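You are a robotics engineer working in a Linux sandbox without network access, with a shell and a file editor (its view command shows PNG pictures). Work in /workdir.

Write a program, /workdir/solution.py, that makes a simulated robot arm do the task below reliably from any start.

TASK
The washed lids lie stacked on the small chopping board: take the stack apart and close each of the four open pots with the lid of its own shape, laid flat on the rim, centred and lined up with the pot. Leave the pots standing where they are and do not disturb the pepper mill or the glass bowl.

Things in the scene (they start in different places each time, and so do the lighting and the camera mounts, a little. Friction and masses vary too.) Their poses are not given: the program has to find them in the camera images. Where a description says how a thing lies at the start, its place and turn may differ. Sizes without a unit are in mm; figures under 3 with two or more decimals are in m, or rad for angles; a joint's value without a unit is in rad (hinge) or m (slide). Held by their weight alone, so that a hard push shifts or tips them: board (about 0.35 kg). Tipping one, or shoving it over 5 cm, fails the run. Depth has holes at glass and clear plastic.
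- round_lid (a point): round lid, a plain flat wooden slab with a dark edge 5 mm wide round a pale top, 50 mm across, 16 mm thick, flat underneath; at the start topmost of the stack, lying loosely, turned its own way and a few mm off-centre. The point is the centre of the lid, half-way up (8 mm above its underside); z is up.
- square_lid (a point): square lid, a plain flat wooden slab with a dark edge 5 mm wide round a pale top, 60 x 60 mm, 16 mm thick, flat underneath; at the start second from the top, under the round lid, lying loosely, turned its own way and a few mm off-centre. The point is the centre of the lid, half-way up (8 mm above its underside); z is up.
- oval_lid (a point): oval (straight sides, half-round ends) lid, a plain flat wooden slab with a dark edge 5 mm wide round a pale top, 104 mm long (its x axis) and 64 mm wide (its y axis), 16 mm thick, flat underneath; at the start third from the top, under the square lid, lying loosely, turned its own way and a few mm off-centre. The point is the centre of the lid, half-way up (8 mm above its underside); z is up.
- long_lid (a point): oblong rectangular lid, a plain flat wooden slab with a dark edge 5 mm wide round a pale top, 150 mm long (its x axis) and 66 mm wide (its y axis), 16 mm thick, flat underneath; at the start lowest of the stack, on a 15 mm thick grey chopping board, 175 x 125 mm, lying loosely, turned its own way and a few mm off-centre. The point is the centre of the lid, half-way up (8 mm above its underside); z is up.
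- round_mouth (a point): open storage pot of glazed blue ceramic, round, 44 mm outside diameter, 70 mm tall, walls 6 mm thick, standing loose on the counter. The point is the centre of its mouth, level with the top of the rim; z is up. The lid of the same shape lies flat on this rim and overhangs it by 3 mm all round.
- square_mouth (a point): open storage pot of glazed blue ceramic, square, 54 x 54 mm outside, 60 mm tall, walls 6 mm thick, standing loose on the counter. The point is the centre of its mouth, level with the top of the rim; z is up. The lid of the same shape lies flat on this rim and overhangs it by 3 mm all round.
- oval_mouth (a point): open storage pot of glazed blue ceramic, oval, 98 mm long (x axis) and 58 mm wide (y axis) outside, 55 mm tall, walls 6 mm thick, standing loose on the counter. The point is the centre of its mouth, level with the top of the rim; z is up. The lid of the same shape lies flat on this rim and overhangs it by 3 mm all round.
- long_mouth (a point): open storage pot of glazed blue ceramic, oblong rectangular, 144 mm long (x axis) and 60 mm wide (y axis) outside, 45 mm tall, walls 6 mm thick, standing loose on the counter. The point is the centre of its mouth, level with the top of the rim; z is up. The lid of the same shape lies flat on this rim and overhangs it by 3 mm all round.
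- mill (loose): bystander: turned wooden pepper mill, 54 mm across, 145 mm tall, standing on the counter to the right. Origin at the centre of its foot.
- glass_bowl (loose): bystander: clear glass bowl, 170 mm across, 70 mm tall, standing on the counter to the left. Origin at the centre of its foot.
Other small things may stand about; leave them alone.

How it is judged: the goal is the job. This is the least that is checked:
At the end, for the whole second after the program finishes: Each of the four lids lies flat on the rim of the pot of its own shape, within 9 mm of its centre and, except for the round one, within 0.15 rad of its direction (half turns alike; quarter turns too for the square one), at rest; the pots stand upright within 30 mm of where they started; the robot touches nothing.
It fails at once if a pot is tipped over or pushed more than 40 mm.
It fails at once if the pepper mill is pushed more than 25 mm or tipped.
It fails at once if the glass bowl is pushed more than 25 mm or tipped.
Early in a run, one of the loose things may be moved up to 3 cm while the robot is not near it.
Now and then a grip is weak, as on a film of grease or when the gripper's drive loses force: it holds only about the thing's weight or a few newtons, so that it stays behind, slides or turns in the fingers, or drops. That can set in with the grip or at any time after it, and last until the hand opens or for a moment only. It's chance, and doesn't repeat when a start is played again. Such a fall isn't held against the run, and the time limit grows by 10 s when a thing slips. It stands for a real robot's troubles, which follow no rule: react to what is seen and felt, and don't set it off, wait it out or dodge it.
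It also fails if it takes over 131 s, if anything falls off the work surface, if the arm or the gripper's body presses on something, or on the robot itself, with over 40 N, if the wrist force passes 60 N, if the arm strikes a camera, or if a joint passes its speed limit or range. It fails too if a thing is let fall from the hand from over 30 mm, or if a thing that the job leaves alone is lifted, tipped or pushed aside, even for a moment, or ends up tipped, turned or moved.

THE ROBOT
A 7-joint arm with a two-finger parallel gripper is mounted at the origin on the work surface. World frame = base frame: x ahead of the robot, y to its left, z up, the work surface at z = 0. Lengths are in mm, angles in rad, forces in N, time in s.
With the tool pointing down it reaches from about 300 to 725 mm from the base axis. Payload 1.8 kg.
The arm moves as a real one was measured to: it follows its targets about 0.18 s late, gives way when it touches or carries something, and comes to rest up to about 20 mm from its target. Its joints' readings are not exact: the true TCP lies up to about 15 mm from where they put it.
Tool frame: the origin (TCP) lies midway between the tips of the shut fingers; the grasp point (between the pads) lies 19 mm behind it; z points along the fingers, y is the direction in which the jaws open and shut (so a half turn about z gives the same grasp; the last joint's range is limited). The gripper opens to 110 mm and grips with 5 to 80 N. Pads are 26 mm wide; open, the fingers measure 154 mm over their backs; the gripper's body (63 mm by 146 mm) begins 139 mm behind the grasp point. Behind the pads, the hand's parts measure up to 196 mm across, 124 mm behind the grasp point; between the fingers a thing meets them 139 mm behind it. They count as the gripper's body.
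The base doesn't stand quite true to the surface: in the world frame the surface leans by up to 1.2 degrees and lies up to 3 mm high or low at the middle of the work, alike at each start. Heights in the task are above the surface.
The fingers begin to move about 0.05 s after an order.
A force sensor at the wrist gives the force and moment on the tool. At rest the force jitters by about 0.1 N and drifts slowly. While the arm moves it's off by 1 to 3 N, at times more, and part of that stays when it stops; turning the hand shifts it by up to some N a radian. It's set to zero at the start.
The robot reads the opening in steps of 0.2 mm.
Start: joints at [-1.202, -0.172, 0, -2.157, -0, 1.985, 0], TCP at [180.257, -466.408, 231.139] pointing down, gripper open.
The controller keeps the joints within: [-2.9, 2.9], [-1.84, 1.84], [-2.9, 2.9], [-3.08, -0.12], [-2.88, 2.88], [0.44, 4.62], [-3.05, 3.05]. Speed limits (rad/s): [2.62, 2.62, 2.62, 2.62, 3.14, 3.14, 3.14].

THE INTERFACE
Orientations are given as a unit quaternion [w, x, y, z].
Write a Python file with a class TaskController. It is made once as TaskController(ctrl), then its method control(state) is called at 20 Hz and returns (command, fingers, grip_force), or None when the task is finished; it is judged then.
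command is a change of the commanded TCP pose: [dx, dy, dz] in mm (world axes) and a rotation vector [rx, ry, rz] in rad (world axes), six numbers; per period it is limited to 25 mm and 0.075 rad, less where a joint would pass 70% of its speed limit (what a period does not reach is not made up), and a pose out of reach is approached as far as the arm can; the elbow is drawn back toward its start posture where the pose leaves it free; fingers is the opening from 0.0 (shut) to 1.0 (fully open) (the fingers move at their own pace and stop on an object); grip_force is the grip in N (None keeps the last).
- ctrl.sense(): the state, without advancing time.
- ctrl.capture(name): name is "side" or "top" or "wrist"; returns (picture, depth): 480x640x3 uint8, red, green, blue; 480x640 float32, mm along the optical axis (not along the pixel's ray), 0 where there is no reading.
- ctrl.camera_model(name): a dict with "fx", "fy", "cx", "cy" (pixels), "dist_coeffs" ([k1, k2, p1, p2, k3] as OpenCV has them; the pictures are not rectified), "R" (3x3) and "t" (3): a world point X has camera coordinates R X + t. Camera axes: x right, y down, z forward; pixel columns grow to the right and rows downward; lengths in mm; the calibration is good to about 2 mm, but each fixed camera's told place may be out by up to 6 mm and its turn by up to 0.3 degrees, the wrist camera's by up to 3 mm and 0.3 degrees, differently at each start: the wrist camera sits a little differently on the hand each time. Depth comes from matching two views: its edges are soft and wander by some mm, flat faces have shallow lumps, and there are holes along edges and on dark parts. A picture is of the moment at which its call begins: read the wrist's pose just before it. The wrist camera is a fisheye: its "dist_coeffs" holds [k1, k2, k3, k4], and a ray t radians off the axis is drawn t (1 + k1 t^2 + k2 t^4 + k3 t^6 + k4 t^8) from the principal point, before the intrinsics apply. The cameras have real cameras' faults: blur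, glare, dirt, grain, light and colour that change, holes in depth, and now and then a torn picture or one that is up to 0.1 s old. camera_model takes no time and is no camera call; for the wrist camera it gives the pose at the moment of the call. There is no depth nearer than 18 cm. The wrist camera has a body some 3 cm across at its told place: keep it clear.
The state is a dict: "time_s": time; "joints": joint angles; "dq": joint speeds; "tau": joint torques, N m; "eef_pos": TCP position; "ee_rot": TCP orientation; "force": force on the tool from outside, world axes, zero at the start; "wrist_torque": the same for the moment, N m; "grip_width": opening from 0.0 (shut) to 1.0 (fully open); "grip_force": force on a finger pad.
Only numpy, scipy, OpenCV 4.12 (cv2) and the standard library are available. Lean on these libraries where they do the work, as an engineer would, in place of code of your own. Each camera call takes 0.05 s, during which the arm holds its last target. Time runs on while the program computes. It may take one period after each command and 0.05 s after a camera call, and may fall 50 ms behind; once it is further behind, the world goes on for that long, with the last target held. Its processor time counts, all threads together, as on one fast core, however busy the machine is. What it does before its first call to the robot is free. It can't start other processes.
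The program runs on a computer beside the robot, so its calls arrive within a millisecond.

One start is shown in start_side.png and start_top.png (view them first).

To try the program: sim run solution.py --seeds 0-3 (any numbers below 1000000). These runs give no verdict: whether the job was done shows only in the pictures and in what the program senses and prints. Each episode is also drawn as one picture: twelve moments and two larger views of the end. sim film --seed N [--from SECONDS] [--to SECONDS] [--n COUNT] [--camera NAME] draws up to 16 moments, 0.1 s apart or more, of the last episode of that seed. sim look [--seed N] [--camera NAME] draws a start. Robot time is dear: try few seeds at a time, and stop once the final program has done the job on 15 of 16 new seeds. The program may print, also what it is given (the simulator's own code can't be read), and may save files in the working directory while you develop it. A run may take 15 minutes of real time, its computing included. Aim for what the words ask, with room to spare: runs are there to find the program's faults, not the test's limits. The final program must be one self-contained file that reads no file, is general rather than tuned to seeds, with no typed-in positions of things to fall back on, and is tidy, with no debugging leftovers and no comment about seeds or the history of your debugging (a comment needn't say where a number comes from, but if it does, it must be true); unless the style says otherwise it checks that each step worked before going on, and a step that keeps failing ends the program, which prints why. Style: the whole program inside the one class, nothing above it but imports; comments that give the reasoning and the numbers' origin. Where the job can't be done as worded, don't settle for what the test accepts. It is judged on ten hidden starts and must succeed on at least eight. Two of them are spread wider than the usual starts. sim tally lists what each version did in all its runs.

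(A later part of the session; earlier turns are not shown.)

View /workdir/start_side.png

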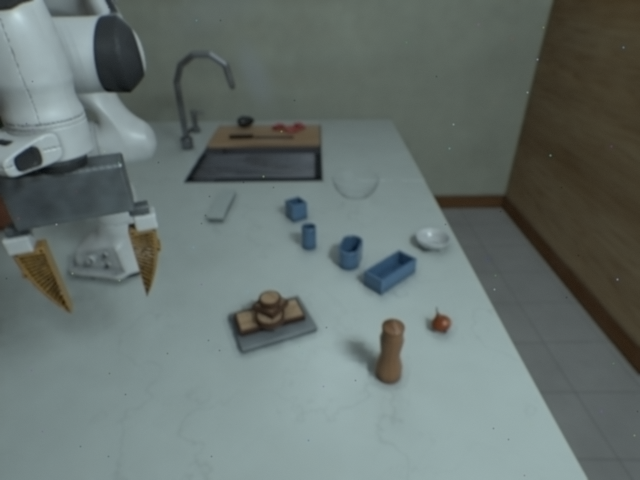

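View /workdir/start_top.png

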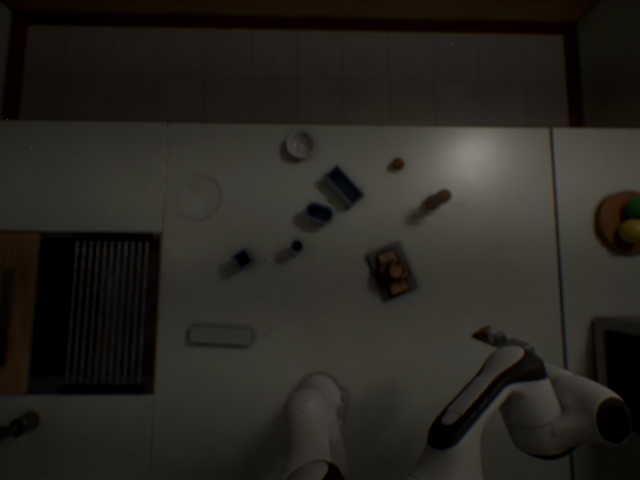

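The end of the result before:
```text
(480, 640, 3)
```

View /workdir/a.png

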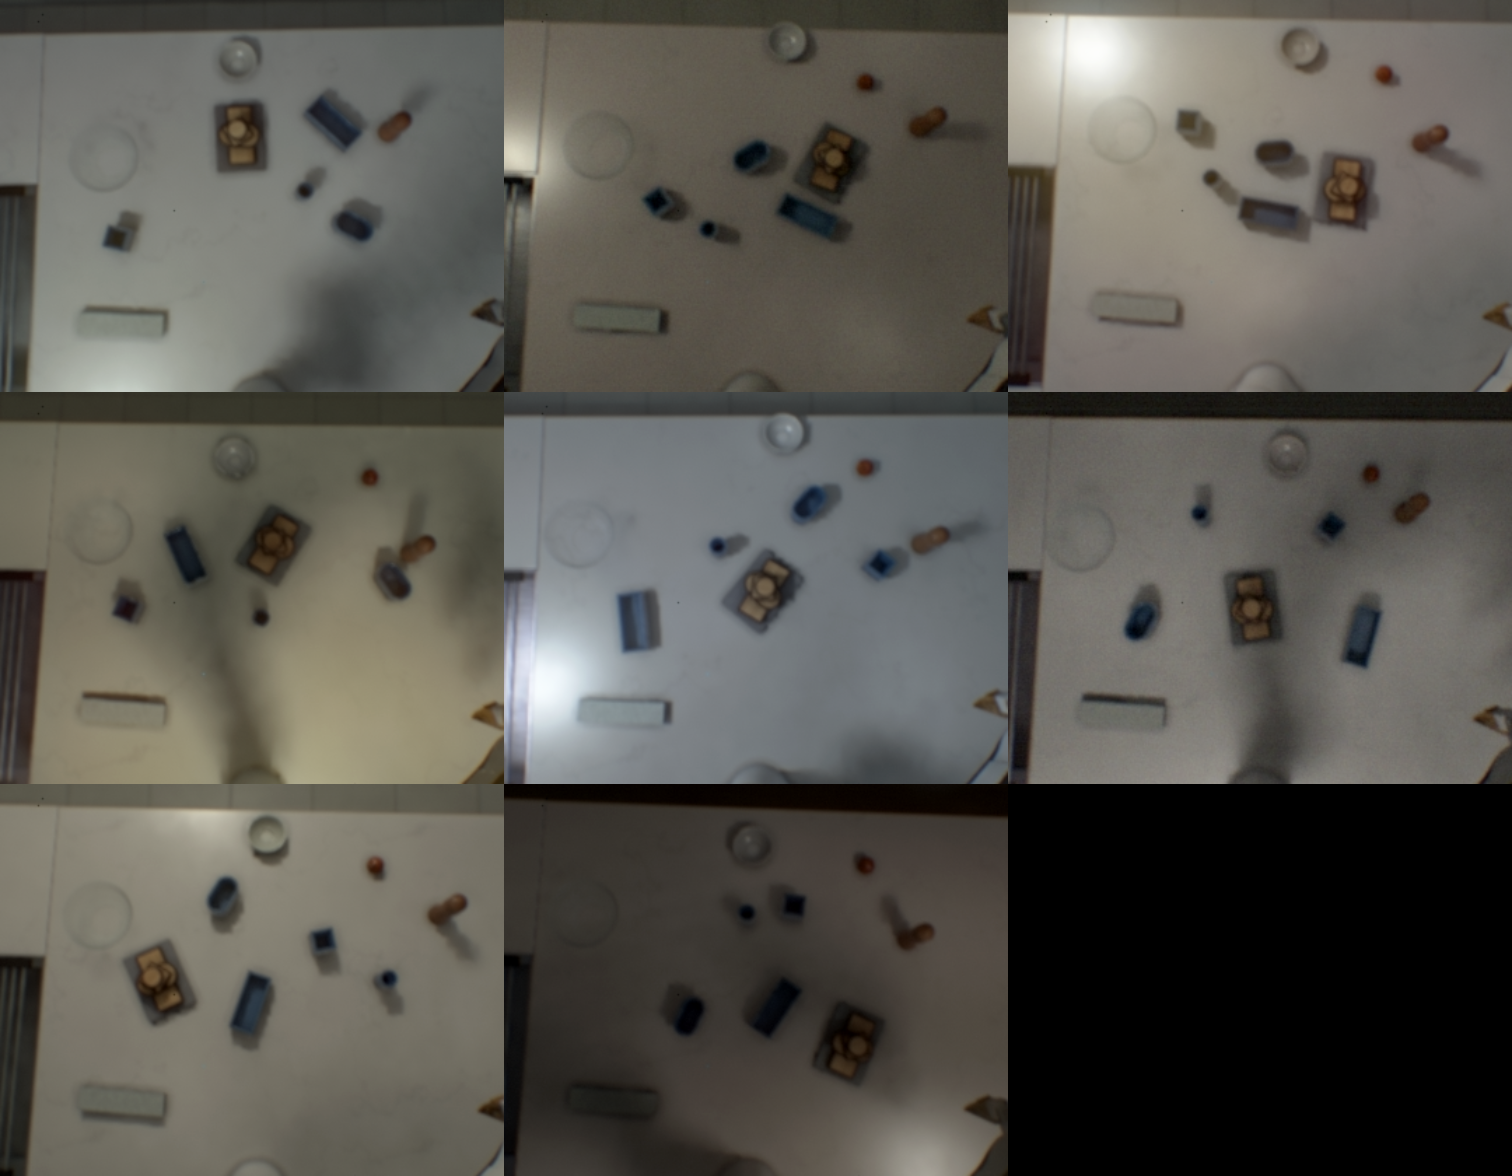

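```bash
cd /workdir; cat > solution.py <<'E'
from collections import deque
from types import SimpleNamespace

import cv2
import numpy as np
from scipy.spatial.transform import Rotation


class TaskController:
    """Takes the stack of lids apart and lays each lid on the pot of its shape.

    The joint readings put the hand up to 15 mm wrong, so every target is measured with the
    wrist camera from close by, where that error is common to target and hand and drops out.
    Things are found by their outline in the depth picture (the glaze mirrors the room, so
    colour is no guide) and then pinned down on the edges of the colour picture.

    Poses are 4x4 matrices in the frame of the joint readings, in mm. The pose of a lid is the
    centre of its top face, that of a pot the centre of its mouth; x is the long axis, z is up.
    The job is a generator that yields one command per period.
    """

    # From the task, in the order of the stack: the lid's length, width and corner radius, the
    # height of its pot, and the turn after which it looks the same (0: any turn).
    SHAPES = {
        "round": SimpleNamespace(length=50, width=50, corner=25, rim=70, period=0.0),
        "square": SimpleNamespace(length=60, width=60, corner=0, rim=60, period=np.pi / 2),
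        "oval": SimpleNamespace(length=104, width=64, corner=32, rim=55, period=np.pi),
        "long": SimpleNamespace(length=150, width=66, corner=0, rim=45, period=np.pi),
    }
    THICKNESS, BORDER, OVERHANG, WALL, BOARD = 16.0, 5.0, 3.0, 6.0, 15.0  # from the task
    BOWL_HEIGHT = 70.0  # the glass gives no depth, so it is taken to stand everywhere
    FULL_OPENING, PERIOD = 110.0, 0.05

    BITE = 11.5       # fingertips this far below a lid's top stay 4.5 mm off what it lies on
    PLAY = 11.0       # gap between each pad and the lid on the way down
    GRIP = 25.0       # N; many times a lid's weight of about 1 N
    CLEARANCE = 30.0  # over obstacles: twice the error of the joint readings
    TRIES = 5         # per lid
    DOWN = np.diag([1.0, -1.0, -1.0, 1.0])  # a tool pointing down, in a frame with z up
    CELL = 2.0        # mm per cell when matching outlines in depth

    def __init__(self, ctrl):
        cv2.setNumThreads(1)
        self.ctrl = ctrl
        self.rng = np.random.default_rng(0)
        self.templates = {(name, kind): self.make_templates(shape, kind)
                          for name, shape in self.SHAPES.items() for kind in ("lid", "pot")}
        # The fisheye is redrawn as a pinhole picture, large enough to keep its field of view,
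        # so that any plane in the scene can be viewed square-on by a homography.
        model = ctrl.camera_model("wrist")
        lens = np.array([[model["fx"], 0, model["cx"]], [0, model["fy"], model["cy"]], [0, 0, 1]])
        size = (820, 580)
        self.K = lens.copy()
        self.K[:2, 2] = np.divide(size, 2)
        self.unfish = cv2.fisheye.initUndistortRectifyMap(
            lens, np.asarray(model["dist_coeffs"], float), np.eye(3), self.K, size, cv2.CV_32FC1)
        pixels = np.dstack([*np.meshgrid(*map(np.arange, size)), np.ones(size[::-1])])
        self.rays = (pixels @ np.linalg.inv(self.K).T).astype(np.float32)

        self.state = ctrl.sense()
        self.trail = deque([self.tool()] * 5, maxlen=5)  # the last reference poses
        self.opening = self.FULL_OPENING
        self.held = None                    # shape of the lid in the hand
        self.obstacles = np.zeros((0, 3))   # x, y and height above the counter
        self.ground = 0.0                   # z of the counter under the hand, as last seen
        self.pots = {}
        self.job = self.run()

    def control(self, state):
        self.state = state
        try:
            return next(self.job, None)
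        except RuntimeError as reason:
            self.say(f"stopped: {reason}")
            return None

    def say(self, text):
        print(f"[{self.state['time_s']:5.1f} s] {text}")

    # ---------------------------------------------------------------- geometry

    @staticmethod
    def shift(x=0.0, y=0.0, z=0.0, yaw=0.0):
        pose = np.eye(4)
        pose[:3, :3] = Rotation.from_euler("z", yaw).as_matrix()
        pose[:3, 3] = x, y, z
        return pose

    @staticmethod
    def frame(origin, normal, heading=(1.0, 0.0, 0.0)):
        """The pose at origin with z along normal and x as near to heading as can be."""
        pose = np.eye(4)
        y = np.cross(normal, heading)
        y /= np.linalg.norm(y)
        pose[:3] = np.column_stack([np.cross(y, normal), y, normal, origin])
        return pose

    @staticmethod
    def local(pose, points):
        return (points - pose[:3, 3]) @ pose[:3, :3]

    @staticmethod
    def yaw(pose):
        return np.arctan2(pose[1, 0], pose[0, 0])

    @staticmethod
    def wrap(angle, period=2 * np.pi):
        return (angle + period / 2) % period - period / 2 if period else 0.0

    @staticmethod
    def difference(goal, start):
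        """The move from start to goal as a command: translation and rotation vector."""
        turn = Rotation.from_matrix(goal[:3, :3] @ start[:3, :3].T)
        return np.r_[goal[:3, 3] - start[:3, 3], turn.as_rotvec()]

    @staticmethod
    def tilt(pose, other):
        return np.arccos(np.clip(pose[:3, 2] @ other[:3, 2], -1, 1))

    @staticmethod
    def outline_distance(shape, x, y):
        """Signed distance from a lid's outline, negative inside."""
        dx = np.abs(x) - shape.length / 2 + shape.corner
        dy = np.abs(y) - shape.width / 2 + shape.corner
        return (np.hypot(np.maximum(dx, 0), np.maximum(dy, 0))
                + np.minimum(np.maximum(dx, dy), 0) - shape.corner)

    @staticmethod
    def outline_points(shape, inset):
        """Points about 2.5 mm apart on a lid's outline drawn in by inset, and their normals."""
        radius = max(shape.corner - inset, 0)
        half = np.array([shape.length, shape.width]) / 2 - inset - radius
        corners = half * [[1, 1], [-1, 1], [-1, -1], [1, -1]]
        points, normals = [], []
        for i, corner in enumerate(corners):
            angles = np.linspace(i, i + 1, int(radius * np.pi / 5) + 2) * np.pi / 2
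            arc = np.c_[np.cos(angles), np.sin(angles)]
            side = corners[(i + 1) % 4] - corner
            along = np.linspace(0, 1, int(np.linalg.norm(side) / 2.5) + 2)[1:-1, None]
            points += [corner + radius * arc[1:-1], corner + radius * arc[-1] + along * side]
            normals += [arc[1:-1], np.tile(arc[-1], (len(along), 1))]
        return np.vstack(points), np.vstack(normals)

    def fit_plane(self, points, tolerance):
        """The frame of the plane that most of the points lie on (RANSAC, then least squares)."""
        points = points[::max(1, len(points) // 3000)].astype(float)
        a, b, c = points[self.rng.integers(len(points), size=(3, 60))]
        normals = np.cross(b - a, c - a)
        normals /= np.linalg.norm(normals, axis=1, keepdims=True) + 1e-9
        near = np.abs(points @ normals.T - np.sum(a * normals, axis=1)) < tolerance
        inliers = near[:, np.argmax(near.sum(axis=0) * normals.any(axis=1))]
        for _ in range(2):
            centre = points[inliers].mean(axis=0)
            normal = np.linalg.eigh(np.cov(points[inliers].T))[1][:, 0]
            inliers = np.abs((points - centre) @ normal) < tolerance
        return self.frame(centre, normal * np.copysign(1, normal[2]))

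    # ---------------------------------------------------------------- seeing

    def look(self):
        """A wrist picture with its points in space and their heights above the counter."""
        self.state = self.ctrl.sense()
        tool, model = self.tool(), self.ctrl.camera_model("wrist")
        picture, depth = self.ctrl.capture("wrist")
        depth = np.where(depth > 0, depth, cv2.medianBlur(depth, 5))  # fills pinholes only
        depth = cv2.remap(depth, *self.unfish, cv2.INTER_NEAREST)
        R, t = np.asarray(model["R"], float), np.asarray(model["t"], float)
        points = cv2.transform(self.rays * depth[..., None], np.c_[R.T, -R.T @ t])
        # The joint errors tilt and lift the counter differently in every pose of the arm.
        low = (depth > 0) & (np.abs(points[..., 2]) < 50)
        if np.count_nonzero(low) < 5000:
            raise RuntimeError("the wrist camera does not see the counter")
        counter = self.fit_plane(points[::3, ::3][low[::3, ::3]], 2.5)
        self.ground = tool[2, 3] - self.local(counter, tool[:3, 3])[2]
        view = SimpleNamespace(
            picture=cv2.remap(picture, *self.unfish, cv2.INTER_LINEAR), depth=depth, points=points,
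            projection=self.K @ np.c_[R, t], tool=tool, counter=counter)
        view.height = self.heights(view, counter)
        return view

    @staticmethod
    def heights(view, plane):
        """Per pixel, the height above a plane; NaN where there is no depth."""
        height = cv2.transform(view.points, np.linalg.inv(plane)[2:3])
        height[view.depth == 0] = np.nan
        return height

    def things(self, view):
        """Points of all that stands on the counter, without the hand and what it holds."""
        hand = (self.heights(view, view.tool) < 12).astype(np.uint8)
        hand = cv2.dilate(hand, np.ones((25, 25), np.uint8))  # with its smeared depth edges
        solid = cv2.erode(np.nan_to_num(view.height), np.ones((3, 3), np.uint8)) > 8
        keep = (solid & (hand == 0))[::3, ::3]
        return view.points[::3, ::3][keep], view.height[::3, ::3][keep]

    def note_obstacles(self, view):
        """Adds what is taller than the bowl to the map, one point per 8 mm cube."""
        points, height = self.things(view)
        tall = np.c_[points[:, :2], height][height > self.BOWL_HEIGHT]
        self.obstacles = np.unique(np.vstack([self.obstacles, 8 * np.round(tall / 8)]), axis=0)

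    @staticmethod
    def square_on(view, image, plane, reach, cell, blank, flags=cv2.INTER_NEAREST):
        """The image redrawn on a plane: x to the right, y downward, reach cells either way."""
        grid = np.array([[cell, 0, -cell * reach], [0, cell, -cell * reach], [0, 0, 0], [0, 0, 1]])
        return cv2.warpPerspective(image, view.projection @ plane @ grid, (2 * reach + 1,) * 2,
                                   flags=flags | cv2.WARP_INVERSE_MAP, borderValue=blank)

    def make_templates(self, shape, kind):
        """Per turn, weights that are positive on the top face and negative beside it.

        A few mm are left out along each edge, because depth edges wander by that much.
        """
        reach = int((np.hypot(shape.length, shape.width) / 2 + 9) / self.CELL)
        y, x = np.mgrid[-reach:reach + 1, -reach:reach + 1] * self.CELL
        templates = []
        for turn in np.arange(0, max(shape.period, 0.01), np.pi / 40):
            c, s = np.cos(turn), np.sin(turn)
            d = self.outline_distance(shape, c * x + s * y, c * y - s * x)
            if kind == "lid":
                parts = [(0.35, (d > -7) & (d < -1)), (0.15, d <= -7), (-0.5, (d > 1) & (d < 7))]
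            else:
                d += self.OVERHANG
                parts = [(0.5, (d > -self.WALL) & (d < 0)), (-0.25, d < -self.WALL - 3),
                         (-0.25, (d > 3) & (d < 9))]
            templates.append((turn, sum(w * m / m.sum() for w, m in parts).astype(np.float32)))
        return templates

    def match(self, view, name, kind, plane, radius):
        """The best place for an outline in a plane, within radius of the plane's origin.

        Returns its pose, the share of it that was seen and how well that part agrees (-1 to 1).
        """
        templates = self.templates[name, kind]
        size, slack = len(templates[0][1]), int(radius / self.CELL)
        height = self.square_on(view, self.heights(view, plane), plane, slack + size // 2,
                                self.CELL, np.nan)
        # Half a lid's thickness parts the face from its surroundings. What is 40 mm above the
        # plane is taken to hide it, and like a hole in the depth it counts neither way.
        evidence = np.where(height < 40, np.clip((8 - np.abs(height)) / 2, -1, 1), 0)
        evidence = evidence.astype(np.float32)
        peaks = [cv2.minMaxLoc(cv2.matchTemplate(evidence, t, cv2.TM_CCORR)) for _, t in templates]
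        best = int(np.argmax([peak[1] for peak in peaks]))
        (turn, template), (_, score, _, (col, row)) = templates[best], peaks[best]
        seen = np.abs(template)[height[row:row + size, col:col + size] < 40].sum()
        pose = plane @ self.shift((col - slack) * self.CELL, (row - slack) * self.CELL, yaw=turn)
        return SimpleNamespace(pose=pose, seen=seen, agreement=score / max(seen, 1e-6), score=score)

    def refine(self, view, name, kind, pose):
        """Slides an outline by a few mm onto the edges of the colour picture.

        Returns the new pose and the mean strength of the edges there (up to 1).
        """
        shape, cell = self.SHAPES[name], 0.5
        reach = int((shape.length / 2 + 20) / cell)
        picture = self.square_on(view, view.picture, pose, reach, cell, 0, cv2.INTER_LINEAR)
        # On a logarithmic scale an edge is as strong in shadow as in the light.
        picture = cv2.GaussianBlur(np.log(picture.astype(np.float32) + 10), (0, 0), 1.2)
        slopes = [cv2.Sobel(picture, -1, *order, scale=1 / (8 * cell)) for order in ((1, 0), (0, 1))]
        hidden = self.square_on(view, self.heights(view, pose), pose, reach, cell, np.inf) > 25
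        hidden = cv2.dilate(hidden.astype(np.uint8), np.ones((17, 17), np.uint8))
        insets = [self.BORDER] if kind == "lid" else [self.OVERHANG, self.OVERHANG + self.WALL]
        points, normals = map(np.vstack, zip(*(self.outline_points(shape, i) for i in insets)))
        col, row = np.round(points / cell + reach).astype(int).T
        shown = hidden[row, col] == 0
        if shown.sum() < 20:
            return pose, 0.0
        points, normals = points[shown], normals[shown].astype(np.float32)

        best = np.zeros(3)
        for step in (1.0, 0.25):
            slides = np.arange(-4, 5) * step
            turns = slides * 1.5 / (shape.length / 2) if shape.period else [0.0]
            trials = best + np.stack(np.meshgrid(slides, slides, turns), -1).reshape(-1, 3)
            c, s = np.cos(trials[:, 2:]), np.sin(trials[:, 2:])
            x = (trials[:, :1] + c * points[:, 0] - s * points[:, 1]) / cell + reach
            y = (trials[:, 1:2] + s * points[:, 0] + c * points[:, 1]) / cell + reach
            gx, gy = (cv2.remap(slope, x.astype(np.float32), y.astype(np.float32), cv2.INTER_LINEAR)
                      for slope in slopes)
            outward = gx * normals[:, :1] + gy * normals[:, 1:]
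            # A lid always darkens outward at its border; a rim may be lighter or darker.
            edge = -outward.mean(axis=2) if kind == "lid" else np.abs(outward).max(axis=2)
            strength = np.mean(edge / (np.abs(edge) + 0.1), axis=1)
            best = trials[np.argmax(strength)]
        return pose @ self.shift(best[0], best[1], yaw=best[2]), strength.max()

    def find_pot(self, view, name, near, radius):
        plane = self.frame(near, view.counter[:3, 2])
        plane = plane @ self.shift(z=self.SHAPES[name].rim - self.local(view.counter, near)[2])
        found = self.match(view, name, "pot", plane, radius)
        if found.seen < 0.3 or found.agreement < 0.55:
            return None
        found.pose, found.edges = self.refine(view, name, "pot", found.pose)
        return found

    def find_lid(self, view, name, near, radius, heights=(8, 115), level=True):
        """Tries the lid's outline on every flat face near a point, however that face leans.

        With level set, a face that leans too little to tell is taken as parallel to the counter.
        """
        # Faces end where depth changes by more than a 45 degree slope would make it.
        step = cv2.morphologyEx(view.depth, cv2.MORPH_GRADIENT, np.ones((5, 5), np.uint8))
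        flat = ((step < view.depth * 0.013) & (view.height > heights[0]) & (view.height < heights[1])
                & (np.hypot(view.points[..., 0] - near[0], view.points[..., 1] - near[1]) < radius))
        count, labels, stats, _ = cv2.connectedComponentsWithStats(flat.astype(np.uint8), None, None, None, 4)
        best = None
        for label in 1 + np.argsort(-stats[1:, cv2.CC_STAT_AREA])[:10]:
            if stats[label, cv2.CC_STAT_AREA] < 250:
                break
            plane = self.fit_plane(view.points[labels == label], 1.5)
            lean = self.tilt(plane, view.counter)
            if lean > 0.9:
                continue
            if level and lean < 0.06:
                plane = self.frame(plane[:3, 3], view.counter[:3, 2])
            found = self.match(view, name, "lid", plane, self.SHAPES[name].length / 2)
            if found.seen > 0.4 and found.agreement > 0.65 and (not best or found.score > best.score):
                best = found
        if best:
            pose, best.edges = self.refine(view, name, "lid", best.pose)
            if best.edges > 0.35:  # a lid that has fallen on its face shows no border
                best.pose = pose
        return best

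    def observe(self, find):
        """Looks until find(view) gives something; a picture may be torn or stale."""
        for _ in range(3):
            view = self.look()
            found = find(view)
            if found:
                break
            yield from self.wait(0.1)
        return view, found

    # ---------------------------------------------------------------- moving

    def tool(self):
        pose = self.shift(*self.state["eef_pos"])
        pose[:3, :3] = Rotation.from_quat(self.state["ee_rot"], scalar_first=True).as_matrix()
        return pose

    def gap(self):
        return self.state["grip_width"] * self.FULL_OPENING

    def lost(self):
        """True once the fingers have shut past the lid that they should be holding."""
        return self.held is not None and self.gap() < self.held.width - 8

    def command(self, reference, gain=0.14):
        """One period: follow the reference and integrate away the arm's sag and friction.

        The arm runs about 0.18 s late, so it is compared with the reference of that time.
        """
        error = 0.5 * sum(self.difference(self.trail[i], self.tool()) for i in (-4, -3))
        move = self.difference(reference, self.trail[-1]) + gain * error
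        self.trail.append(reference)
        return move, self.opening / self.FULL_OPENING, self.GRIP

    def wait(self, seconds, gain=0.14):
        for _ in range(round(seconds / self.PERIOD)):
            yield self.command(self.trail[-1], gain)

    def move(self, goal, speed=380.0, stop=None):
        """A straight move with a cosine speed profile. Returns False if stop() ended it."""
        start = self.trail[-1]
        way = self.difference(goal, start)
        length, angle = np.linalg.norm(way[:3]), np.linalg.norm(way[3:])
        # The peaks stay within speed, 1.3 rad/s (the limit is 1.5) and 1 m/s^2.
        seconds = max(np.pi / 2 * max(length / speed, angle / 1.3), np.pi * np.sqrt(length / 2000))
        steps = max(2, int(np.ceil(seconds / self.PERIOD)))
        for share in (1 - np.cos(np.pi * np.arange(1, steps + 1) / steps)) / 2:
            if stop and stop():
                return False
            pose = self.shift(*(start[:3, 3] + share * way[:3]))
            pose[:3, :3] = Rotation.from_rotvec(share * way[3:]).as_matrix() @ start[:3, :3]
            yield self.command(pose)
        return True

    def settle(self, tolerance=None, patience=1.5):
        """Waits until the hand is still and, if a tolerance is given, that close to its goal."""
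        recent = deque(maxlen=4)
        for _ in range(round(patience / self.PERIOD)):
            yield self.command(self.trail[-1])
            # A turn is weighed by what it does at 100 mm.
            recent.append(self.difference(self.trail[-1], self.tool()) * [1, 1, 1, 100, 100, 100])
            still = len(recent) == 4 and np.ptp(recent, axis=0).max() < 1.0
            if still and (tolerance is None or np.abs(recent[-1]).max() < tolerance):
                return

    def travel(self, goal):
        """Up, across and down to the goal, crossing no higher than the obstacles demand."""
        start = self.trail[-1].copy()
        start[2, 3] = max(start[2, 3], self.safe_height(start, goal))
        over = goal.copy()
        over[2, 3] = max(goal[2, 3], self.safe_height(start, goal))
        for before, pose in zip((self.trail[-1], start, over), (start, over, goal)):
            if not np.allclose(before, pose) and not (yield from self.move(pose, stop=self.lost)):
                return

    def safe_height(self, start, goal):
        """The least z for the TCP on a straight way between two poses."""
        # The open fingers and the longest lid both reach about 80 mm from the TCP, and an
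        # obstacle may have been moved 30 mm since it was seen.
        offset, way = self.obstacles[:, :2] - start[:2, 3], goal[:2, 3] - start[:2, 3]
        along = np.clip(offset @ way / (way @ way + 1e-9), 0, 1)
        close = np.linalg.norm(offset - along[:, None] * way, axis=1) < 125
        return self.ground + self.CLEARANCE + self.obstacles[close, 2].max(initial=self.BOWL_HEIGHT)

    def touch_down(self, goal, speed, threshold):
        """Lowers the hand toward goal until it meets something. Returns True if it did."""
        start = self.trail[-1]
        way = goal[:3, 3] - start[:3, 3]
        steps = int(np.ceil(np.linalg.norm(way) / speed / self.PERIOD))
        rest = self.state["force"][2]  # the sensor's zero shifts with every move
        for step in range(1, steps + 6):
            if self.state["force"][2] - rest > threshold:
                return True
            yield self.command(self.shift(*(way * min(1, step / steps))) @ start)
        return False

    def set_fingers(self, opening):
        """Moves the fingers with the arm's target frozen and waits until they have stopped."""
        self.opening = opening
        gaps = deque(maxlen=4)
        for _ in range(round(2.5 / self.PERIOD)):
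            yield self.command(self.trail[-1], gain=0)
            gaps.append(self.gap())
            if len(gaps) == 4 and np.ptp(gaps) < 0.5:
                return

    def best_turn(self, view, shape, pose, grip):
        """Of the ways to turn the hand that suit a shape, the one with room for the fingers.

        grip is the tool's pose relative to the lid, pose that of the lid. Returns the latter,
        turned. Among those with room enough, the smallest turn of the wrist wins.
        """
        points, _ = self.things(view)
        points = points[np.linalg.norm(points[:, :2] - pose[:2, 3], axis=1) < 140]
        on_lid = self.local(pose, points)
        points = points[self.outline_distance(shape, on_lid[:, 0], on_lid[:, 1]) > 6]
        now = self.trail[-1]
        options = []
        for turn in np.arange(0, 2 * np.pi - 0.01, shape.period or np.pi / 12):
            lid = pose @ self.shift(yaw=turn)
            tool = lid @ grip
            swing = self.wrap(self.yaw(tool) - self.yaw(now))
            # The last joint is at mid range when the tool's x axis points away from the base.
            twist = abs(self.yaw(now) + swing - np.arctan2(tool[1, 3], tool[0, 3]))
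            cramped = max(0.0, 25 - self.finger_room(points, shape, tool))
            options.append((abs(swing) + 0.4 * twist + 20 * max(0, twist - 2) + 0.3 * cramped, lid))
        return min(options, key=lambda option: option[0])[1]

    def finger_room(self, points, shape, tool):
        """The least level distance between the points and fingers opened for a shape."""
        x, y, z = self.local(tool, points).T
        inner = shape.width / 2
        # A finger is a wedge 26 mm wide; the parts it is mounted on stand out 43 mm.
        outer = inner + self.PLAY + np.clip(4 - 0.4 * z, 4, 43)
        beside = np.maximum(np.abs(y) - outer, inner - np.abs(y))
        distance = np.hypot(np.maximum(np.abs(x) - 13, 0), np.maximum(beside, 0))
        distance = np.sort(distance[z < 0])
        return distance[4] if len(distance) > 4 else np.inf  # a few stray points do not count

    # ---------------------------------------------------------------- the job

    def survey_poses(self):
        """Views from the right to the left that cover the arm's reach in front of the base."""
        for bearing in (-0.5, 0.0, 0.5):
            pose = self.shift(yaw=bearing) @ self.shift(420, 0, 300) @ self.DOWN
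            # Leaning out by 0.12 rad brings the far edge of the reach into the picture.
            pose[:3, :3] = pose[:3, :3] @ Rotation.from_euler("y", 0.12).as_matrix()
            yield pose

    def survey(self):
        """Finds the pots, the top of the stack and the obstacles. Returns the top lid's pose."""
        top = self.BOARD + len(self.SHAPES) * self.THICKNESS
        first = next(iter(self.SHAPES))
        best = {}
        poses = list(self.survey_poses())
        for poses in (poses, [self.shift(-60, 0, -30) @ pose for pose in reversed(poses)]):
            for pose in poses:
                yield from self.move(pose)
                yield from self.settle()
                view = self.look()
                self.note_obstacles(view)
                centre = pose[:3, 3] + 130 * pose[:3, 0]
                finds = {name: self.find_pot(view, name, centre, 260) for name in self.SHAPES}
                finds["stack"] = self.find_lid(view, first, centre, 400, (top - 9, top + 9))
                for name, found in finds.items():
                    if found and (name not in best or found.score > best[name].score):
                        best[name] = found
            missing = [name for name in finds if name not in best]
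            if not missing:
                self.pots = {name: best[name].pose for name in self.SHAPES}
                return best["stack"].pose
        raise RuntimeError(f"not found: {', '.join(missing)}")

    def hover(self, pose, height):
        """The hand pointing straight down at the given height over a pose, turned as it is now."""
        return self.shift(*pose[:2, 3], pose[2, 3] + height, self.yaw(self.trail[-1])) @ self.DOWN

    def locate(self, name, guess):
        """Finds a lid from close above, near the guess or else anywhere in reach."""
        self.opening = self.FULL_OPENING
        yield from self.travel(self.hover(guess, 70))
        yield from self.settle()
        view, lid = yield from self.observe(lambda v: self.find_lid(v, name, guess[:3, 3], 200))
        if lid:
            return view, lid.pose
        self.say(f"{name} lid: not where expected, searching")
        for pose in sorted(self.survey_poses(), key=lambda p: np.linalg.norm(p[:2, 3] - guess[:2, 3])):
            yield from self.travel(pose)
            yield from self.settle()
            view, lid = yield from self.observe(lambda v: self.find_lid(v, name, pose[:3, 3], 450))
            if lid:
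                return view, lid.pose
        raise RuntimeError(f"the {name} lid is nowhere to be seen lying flat enough to pick up")

    def pick(self, name, view, lid):
        """Grips a lid across its width and lifts it. Returns what went wrong, if anything."""
        shape = self.SHAPES[name]
        grip = self.shift(z=-self.BITE) @ self.DOWN
        lid = self.best_turn(view, shape, lid, grip)
        self.opening = shape.width + 2 * self.PLAY
        # Measure again with the fingertips just above the lid, until little is left to correct.
        above = self.shift(z=self.BITE + 14) @ grip
        yield from self.travel(lid @ above)
        for _ in range(3):
            yield from self.settle(2.5)
            view, found = yield from self.observe(lambda v: self.find_lid(v, name, lid[:3, 3], 90))
            if not found:
                return "lost sight of it"
            turn = self.yaw(np.linalg.inv(lid) @ found.pose)
            lid = found.pose @ self.shift(yaw=self.wrap(turn, shape.period) - turn)
            correction = np.linalg.norm(self.difference(lid @ above, self.tool())[:3])
            yield from self.move(lid @ above)
            if correction < 8:
                break
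        yield from self.settle(1.5)
        if (yield from self.touch_down(lid @ grip, 40, 5.0)):
            short = self.local(lid @ grip, self.tool()[:3, 3])[2]
            yield from self.move(self.trail[-5] @ self.shift(z=-2))
            if short < -6:
                return "a finger met something on the way down"
        yield from self.settle(1.0, patience=0.8)
        yield from self.set_fingers(0.0)
        if abs(self.gap() - shape.width) > 5:
            problem = f"the fingers shut to {self.gap():.0f} mm"
            yield from self.release(shape)
            return problem
        self.held = shape
        yield from self.move(self.shift(z=25) @ self.trail[-1], stop=self.lost)
        return "it stayed behind" if self.lost() else None

    def release(self, shape):
        """Opens the fingers a little, so as to stay clear of the neighbours, and backs out."""
        self.held = None
        yield from self.set_fingers(shape.width + self.PLAY)
        yield from self.move(self.trail[-1] @ self.shift(z=-30))

    def in_hand(self, view, name):
        """The pose of the held lid relative to the tool, or None."""
        tip = self.local(view.counter, view.tool[:3, 3])[2]
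        found = self.find_lid(view, name, view.tool[:3, 3], 90, (tip - 20, tip + 50), level=False)
        if not found:
            return None
        pose = np.linalg.inv(view.tool) @ found.pose
        turn = self.yaw(self.DOWN @ pose)
        return pose @ self.shift(yaw=self.wrap(turn, self.SHAPES[name].period) - turn)

    def place(self, name, view):
        """Lays the held lid on its pot. Returns what went wrong, if anything."""
        shape = self.SHAPES[name]
        seat = self.shift(z=self.THICKNESS)
        grip = self.shift(z=-self.BITE) @ self.DOWN
        goal = self.best_turn(self.pot_views.get(name, view), shape, self.pots[name] @ seat, grip)
        # The camera sits ahead of the fingers: stop short, so that it sees the pot past the lid.
        lookout = goal @ self.shift(x=-min(shape.length, 90), z=30) @ grip
        lookout[2, 3] = max(lookout[2, 3], self.safe_height(lookout, goal))
        yield from self.travel(lookout)
        yield from self.settle()
        if self.lost():
            return "it dropped on the way"

        def both(v):
            pot, lid = self.find_pot(v, name, self.pots[name][:3, 3], 60), self.in_hand(v, name)
            return pot and lid is not None and (pot.pose, lid)

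        view, found = yield from self.observe(both)
        if not found:
            raise RuntimeError(f"cannot see both the {name} pot and its lid")
        self.pots[name], lid = found
        grip = np.linalg.inv(lid)
        goal = self.best_turn(view, shape, self.pots[name] @ seat, grip)
        over = goal @ self.shift(z=8) @ grip
        high = over.copy()
        high[2, 3] = self.trail[-1][2, 3]
        for pose in (high, over):
            yield from self.move(pose, stop=self.lost)
        yield from self.settle(1.2)
        if self.lost():
            return "it dropped over the pot"
        touched = yield from self.touch_down(goal @ self.shift(z=-8) @ grip, 14, 3.0)
        self.say(f"touch {touched} {self.local(goal @ grip, self.tool()[:3, 3]).round(1)}")
        yield from self.release(shape)
        return None

    def misfit(self, name, view, lid):
        """How a lid that was let go is not properly on its pot, if it is not."""
        shape = self.SHAPES[name]
        on_pot = np.linalg.inv(self.pots[name]) @ lid
        off, turn = np.hypot(*on_pot[:2, 3]), abs(self.wrap(self.yaw(on_pot), shape.period))
        rise = self.local(view.counter, lid[:3, 3])[2] - shape.rim - self.THICKNESS
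        lean = self.tilt(lid, view.counter)
        text = f"{off:.1f} mm off centre, turned {turn:.3f}, {rise:+.1f} mm high, leaning {lean:.2f}"
        if off > 6 or turn > 0.09 or abs(rise) > 4 or lean > 0.07:
            return text
        self.say(f"{name} lid: on its pot, {text}")
        return None

    def run(self):
        self.pot_views = {}
        stack = yield from self.survey()
        for name, shape in self.SHAPES.items():
            view, lid = yield from self.locate(name, stack)
            stack = self.shift(z=-self.THICKNESS) @ lid
            for _ in range(self.TRIES):
                problem = (yield from self.pick(name, view, lid)) or (yield from self.place(name, view))
                self.held = None
                guess = self.tool()
                guess[2, 3] = self.ground + shape.rim
                view, lid = yield from self.locate(name, guess)
                self.note_obstacles(view)
                problem = problem or self.misfit(name, view, lid)
                if not problem:
                    break
                self.say(f"{name} lid: {problem}")
            else:
                raise RuntimeError(f"the {name} lid failed {self.TRIES} times")
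        self.say("all four pots are closed")
E
cat > off.py <<'E'
import pickle,glob,cv2,numpy as np,time,sys
from solution import TaskController as T
class C:
    def sense(s): return s.x['st']
    def camera_model(s,n): return s.x['m']
    def capture(s,n): return s.x['im'],s.x['d']
def draw(t,v,im,name,pose,kind,col):
    for ins in ([0,5] if kind=='lid' else [3,9]):
        p,_=t.outline_points(t.SHAPES[name],ins)
        q=(v.projection@pose@np.c_[p,np.zeros(len(p)),np.ones(len(p))].T); q=(q[:2]/q[2]).T
        for a in q: cv2.circle(im,tuple((a*2+.5).round().astype(int)),1,col,-1)
if __name__=='__main__':
    o=[x for x in pickle.load(open(glob.glob('d/p0*')[0],'rb')) if x['n']=='wrist'][1:]
    c=C();c.x=o[0];t0=time.time();t=T(c);print('init',time.time()-t0);ims=[]
    for x in o:
        c.x=x;t0=time.time();v=t.look();print('look',time.time()-t0)
        im=cv2.resize(v.picture[...,::-1],None,fx=2,fy=2)
        for n in t.SHAPES:
            for k in ('pot','lid'):
                t0=time.time();f=t.find_pot(v,n,v.tool[:3,3]+[80,0,0],260) if k=='pot' else t.find_lid(v,n,v.tool[:3,3],400)
                print(n,k,round(time.time()-t0,3),f and (f.pose[:3,3].round(1),round(t.yaw(f.pose),3),f.seen,f.agreement,f.edges))
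                if f: draw(t,v,im,n,f.pose,k,(0,0,255))
        ims.append(im)
    cv2.imwrite('a.png',np.vstack([ims[2][:760],ims[3][:760]]))
E
python3 off.py
```

View /workdir/a.png

```text
init 0.06352829933166504
look 0.014545679092407227
round pot 0.013 (array([ 663. , -126.6,   75.2]), np.float64(0.0), np.float32(0.6744305), np.float32(0.92140603), np.float32(0.51723564))
round lid 0.043 (array([447.4, 158. ,  75.1]), np.float64(0.0), np.float32(0.8490201), np.float32(0.83522445), np.float32(0.33903852))
square pot 0.037 (array([ 369.6, -224.4,   68.2]), np.float64(0.327), np.float32(0.89093983), np.float32(0.91543764), np.float32(0.602534))
square lid 0.081 (array([445.3, 166. ,  74.9]), np.float64(0.864), np.float32(0.77842957), np.float32(0.68415415), np.float32(0.17340446))
oval pot 0.068 (array([490. , -48.9,  57.8]), np.float64(0.449), np.float32(0.9126493), np.float32(0.9464275), np.float32(0.5869254))
oval lid 0.188 None
long pot 0.043 None
long lid 0.268 None
look 0.015006780624389648
round pot 0.003 None
round lid 0.039 (array([489. , 133.9,  28.4]), np.float64(0.0), np.float32(0.88254285), np.float32(0.7838841), np.float32(0.49397495))
square pot 0.037 (array([ 371.1, -221.3,   67.4]), np.float64(0.33), np.float32(0.812721), np.float32(0.933459), np.float32(0.6556196))
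square lid 0.082 (array([442.8, 135.2,  44.4]), np.float64(0.393), np.float32(0.6072508), np.float32(0.72714895), np.float32(0.26352856))
oval pot 0.063 (array([490.2, -44.9,  57.6]), np.float64(0.457), np.float32(0.8330326), np.float32(0.9552639), np.float32(0.5395563))
oval lid 0.19 (array([488.7, -45.4,  57.2]), np.float64(0.393), np.float32(0.72018874), np.float32(0.6793736), np.float32(0.18467414))
long pot 0.043 None
long lid 0.25 None
look 0.010013341903686523
round pot 0.006 (array([ 672.7, -120.7,   83.6]), np.float64(0.0), np.float32(0.80161715), np.float32(0.8464299), np.float32(0.5727542))
round lid 0.036 (array([454.8, 168.7,  82.6]), np.float64(0.0), np.float32(0.99431825), np.float32(0.96009105), np.float32(0.6618895))
square pot 0.019 None
square lid 0.096 (array([211.4, 242.1,  23.1]), np.float64(1.492), np.float32(0.64845157), np.float32(0.8704837), np.float32(0.19205299))
oval pot 0.067 (array([499.2, -43.7,  64.2]), np.float64(0.471), np.float32(0.9959164), np.float32(0.8084133), np.float32(0.53896385))
oval lid 0.218 (array([215.7, 256. ,  22.8]), np.float64(1.335), np.float32(0.49287134), np.float32(0.69289386), np.float32(0.14990993))
long pot 0.072 (array([677.6, 216.9,  50.8]), np.float64(0.035), np.float32(0.5147469), np.float32(0.98837614), np.float32(0.55169344))
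long lid 0.302 (array([255.7, 245.9,  23.6]), np.float64(0.0), np.float32(0.41443717), np.float32(0.6507774), np.float32(0.09399992))
look 0.01186060905456543
round pot 0.006 (array([ 673.4, -116.8,   81.9]), np.float64(0.0), np.float32(0.6003057), np.float32(0.93536854), np.float32(0.5783684))
round lid 0.037 (array([453.3, 171.5,  81.4]), np.float64(0.0), np.float32(0.5444335), np.float32(0.91209036), np.float32(0.6735741))
square pot 0.03 (array([450.9, 168. ,  62.4]), np.float64(0.761), np.float32(0.6678927), np.float32(0.67548996), np.float32(0.49981245))
square lid 0.128 (array([401.9, 170.6,  32.8]), np.float64(1.294), np.float32(0.5528779), np.float32(0.7095773), np.float32(0.62574977))
oval pot 0.057 (array([499.2, -40.7,  62.6]), np.float64(0.443), np.float32(0.855952), np.float32(0.9202778), np.float32(0.54733086))
oval lid 0.31 (array([452.5, 197.5,  80.8]), np.float64(1.806), np.float32(0.42068738), np.float32(0.888368), np.float32(0.23354274))
long pot 0.065 (array([676.3, 221.1,  49.8]), np.float64(0.035), np.float32(0.5247351), np.float32(0.9918949), np.float32(0.56911975))
long lid 0.383 (array([447.1, 165.4,  33.6]), np.float64(2.891), np.float32(0.7413819), np.float32(0.6664855), np.float32(0.5516383))
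```

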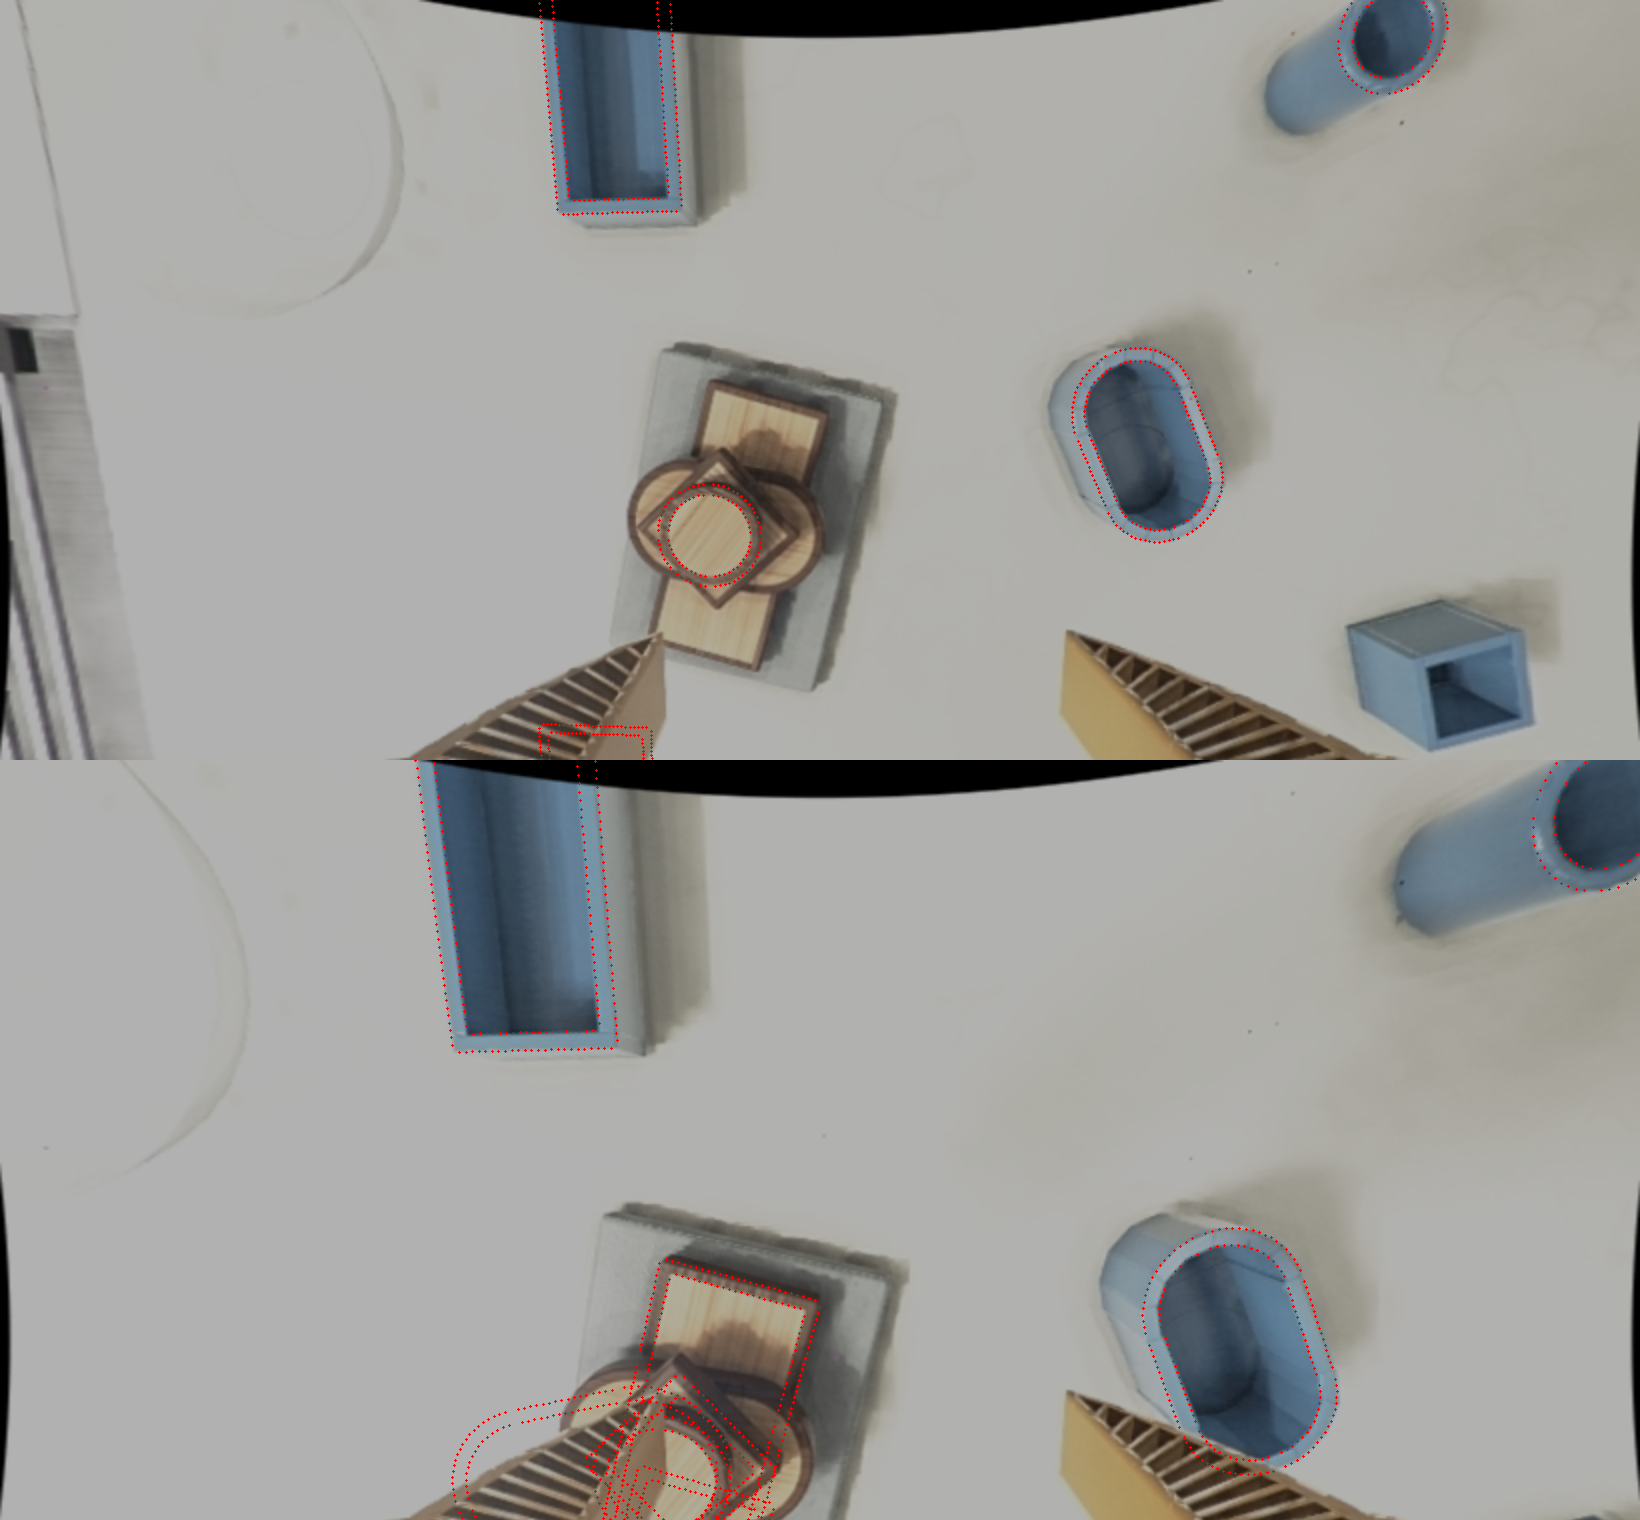

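```bash
cd /workdir; sed -i 's/found.seen > 0.4 and found.agreement > 0.65/found.seen > 0.45 and found.agreement > 0.8/; s/found.seen < 0.3 or found.agreement < 0.55/found.seen < 0.3 or found.agreement < 0.7/' solution.py
cat > hook.py <<'E'

import pickle as _pk, sys as _sys, traceback as _tb
_Base = TaskController
class _Ctrl:
    def __init__(s, c): s.c=c; s.views=[]
    def sense(s): s.st=s.c.sense(); return s.st
    def camera_model(s,n): s.m=s.c.camera_model(n); return s.m
    def capture(s,n):
        im,d=s.c.capture(n); s.views.append(dict(n=n,st=s.st,m=s.m,im=im,d=d,f=[])); return im,d
class TaskController(_Base):
    def __init__(s, c):
        s.log=[]; s.msgs=[]; super().__init__(_Ctrl(c))
    def say(s,t): s.msgs.append((s.state['time_s'],t)); super().say(t)
    def rec(s,k,n,f,a):
        s.ctrl.views[-1]['f'].append((k,n,f and dict(vars(f)),a)); return f
    def find_pot(s,v,n,*a,**k): return s.rec('pot',n,super().find_pot(v,n,*a,**k),(a,k))
    def find_lid(s,v,n,*a,**k): return s.rec('lid',n,super().find_lid(v,n,*a,**k),(a,k))
    def control(s, st):
        try: r=super().control(st)
        except Exception: print(_tb.format_exc()); r=None
        g=s.job; ph=[]
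        while g is not None and hasattr(g,'gi_code'): ph.append(g.gi_code.co_name); g=g.gi_yieldfrom
        s.log.append((st,s.trail[-1],r,'/'.join(ph[1:])))
        if r is None or st['time_s']>128:
            v=s.ctrl.views; nm='%04d'%(int(v[0]['im'].sum())%10000); print('log',nm)
            for x in v: x['d']=(x['d']*20).clip(0,65535).astype('u2')
            _pk.dump(dict(views=v,log=s.log,msgs=s.msgs),open('/workdir/d/r%s.pk'%nm,'wb')); return None
        return r
E
cat > go.sh <<'E'
cat solution.py hook.py > dev.py; sim run dev.py --seeds $1
E
time sh go.sh 0
```

```text
seed 0: ran (79.56 s, 1.51 s of it while the program computed)
  peaks (forces smoothed over 0.04 s; joint_speed as a share of its limit): {'wrist_N': 7.86, 'joint_speed': 0.49}
  printed:
    [ 21.0 s] touch True [-1.2 -1.1 -0.4]
    [ 23.4 s] round lid: on its pot, 2.9 mm off centre, turned 0.000, +0.1 mm high, leaning 0.00
    [ 38.3 s] touch True [-2.2 -2.6 -0.2]
    [ 40.1 s] square lid: on its pot, 3.7 mm off centre, turned 0.013, +0.0 mm high, leaning 0.00
    [ 57.4 s] touch True [-4.6 -3.6  0. ]
    [ 59.6 s] oval lid: on its pot, 5.3 mm off centre, turned 0.001, -0.0 mm high, leaning 0.00
    [ 75.8 s] touch True [-3.2  0.2  1.6]
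    [ 78.1 s] long lid: on its pot, 2.4 mm off centre, turned 0.005, +0.1 mm high, leaning 0.00
    [ 78.1 s] all four pots are closed
    log 5234
seed 0 drawn, picture: /workdir/pics/film_2_0.png
1 run

real	1m16.715s
user	0m0.031s
sys	0m0.005s
```

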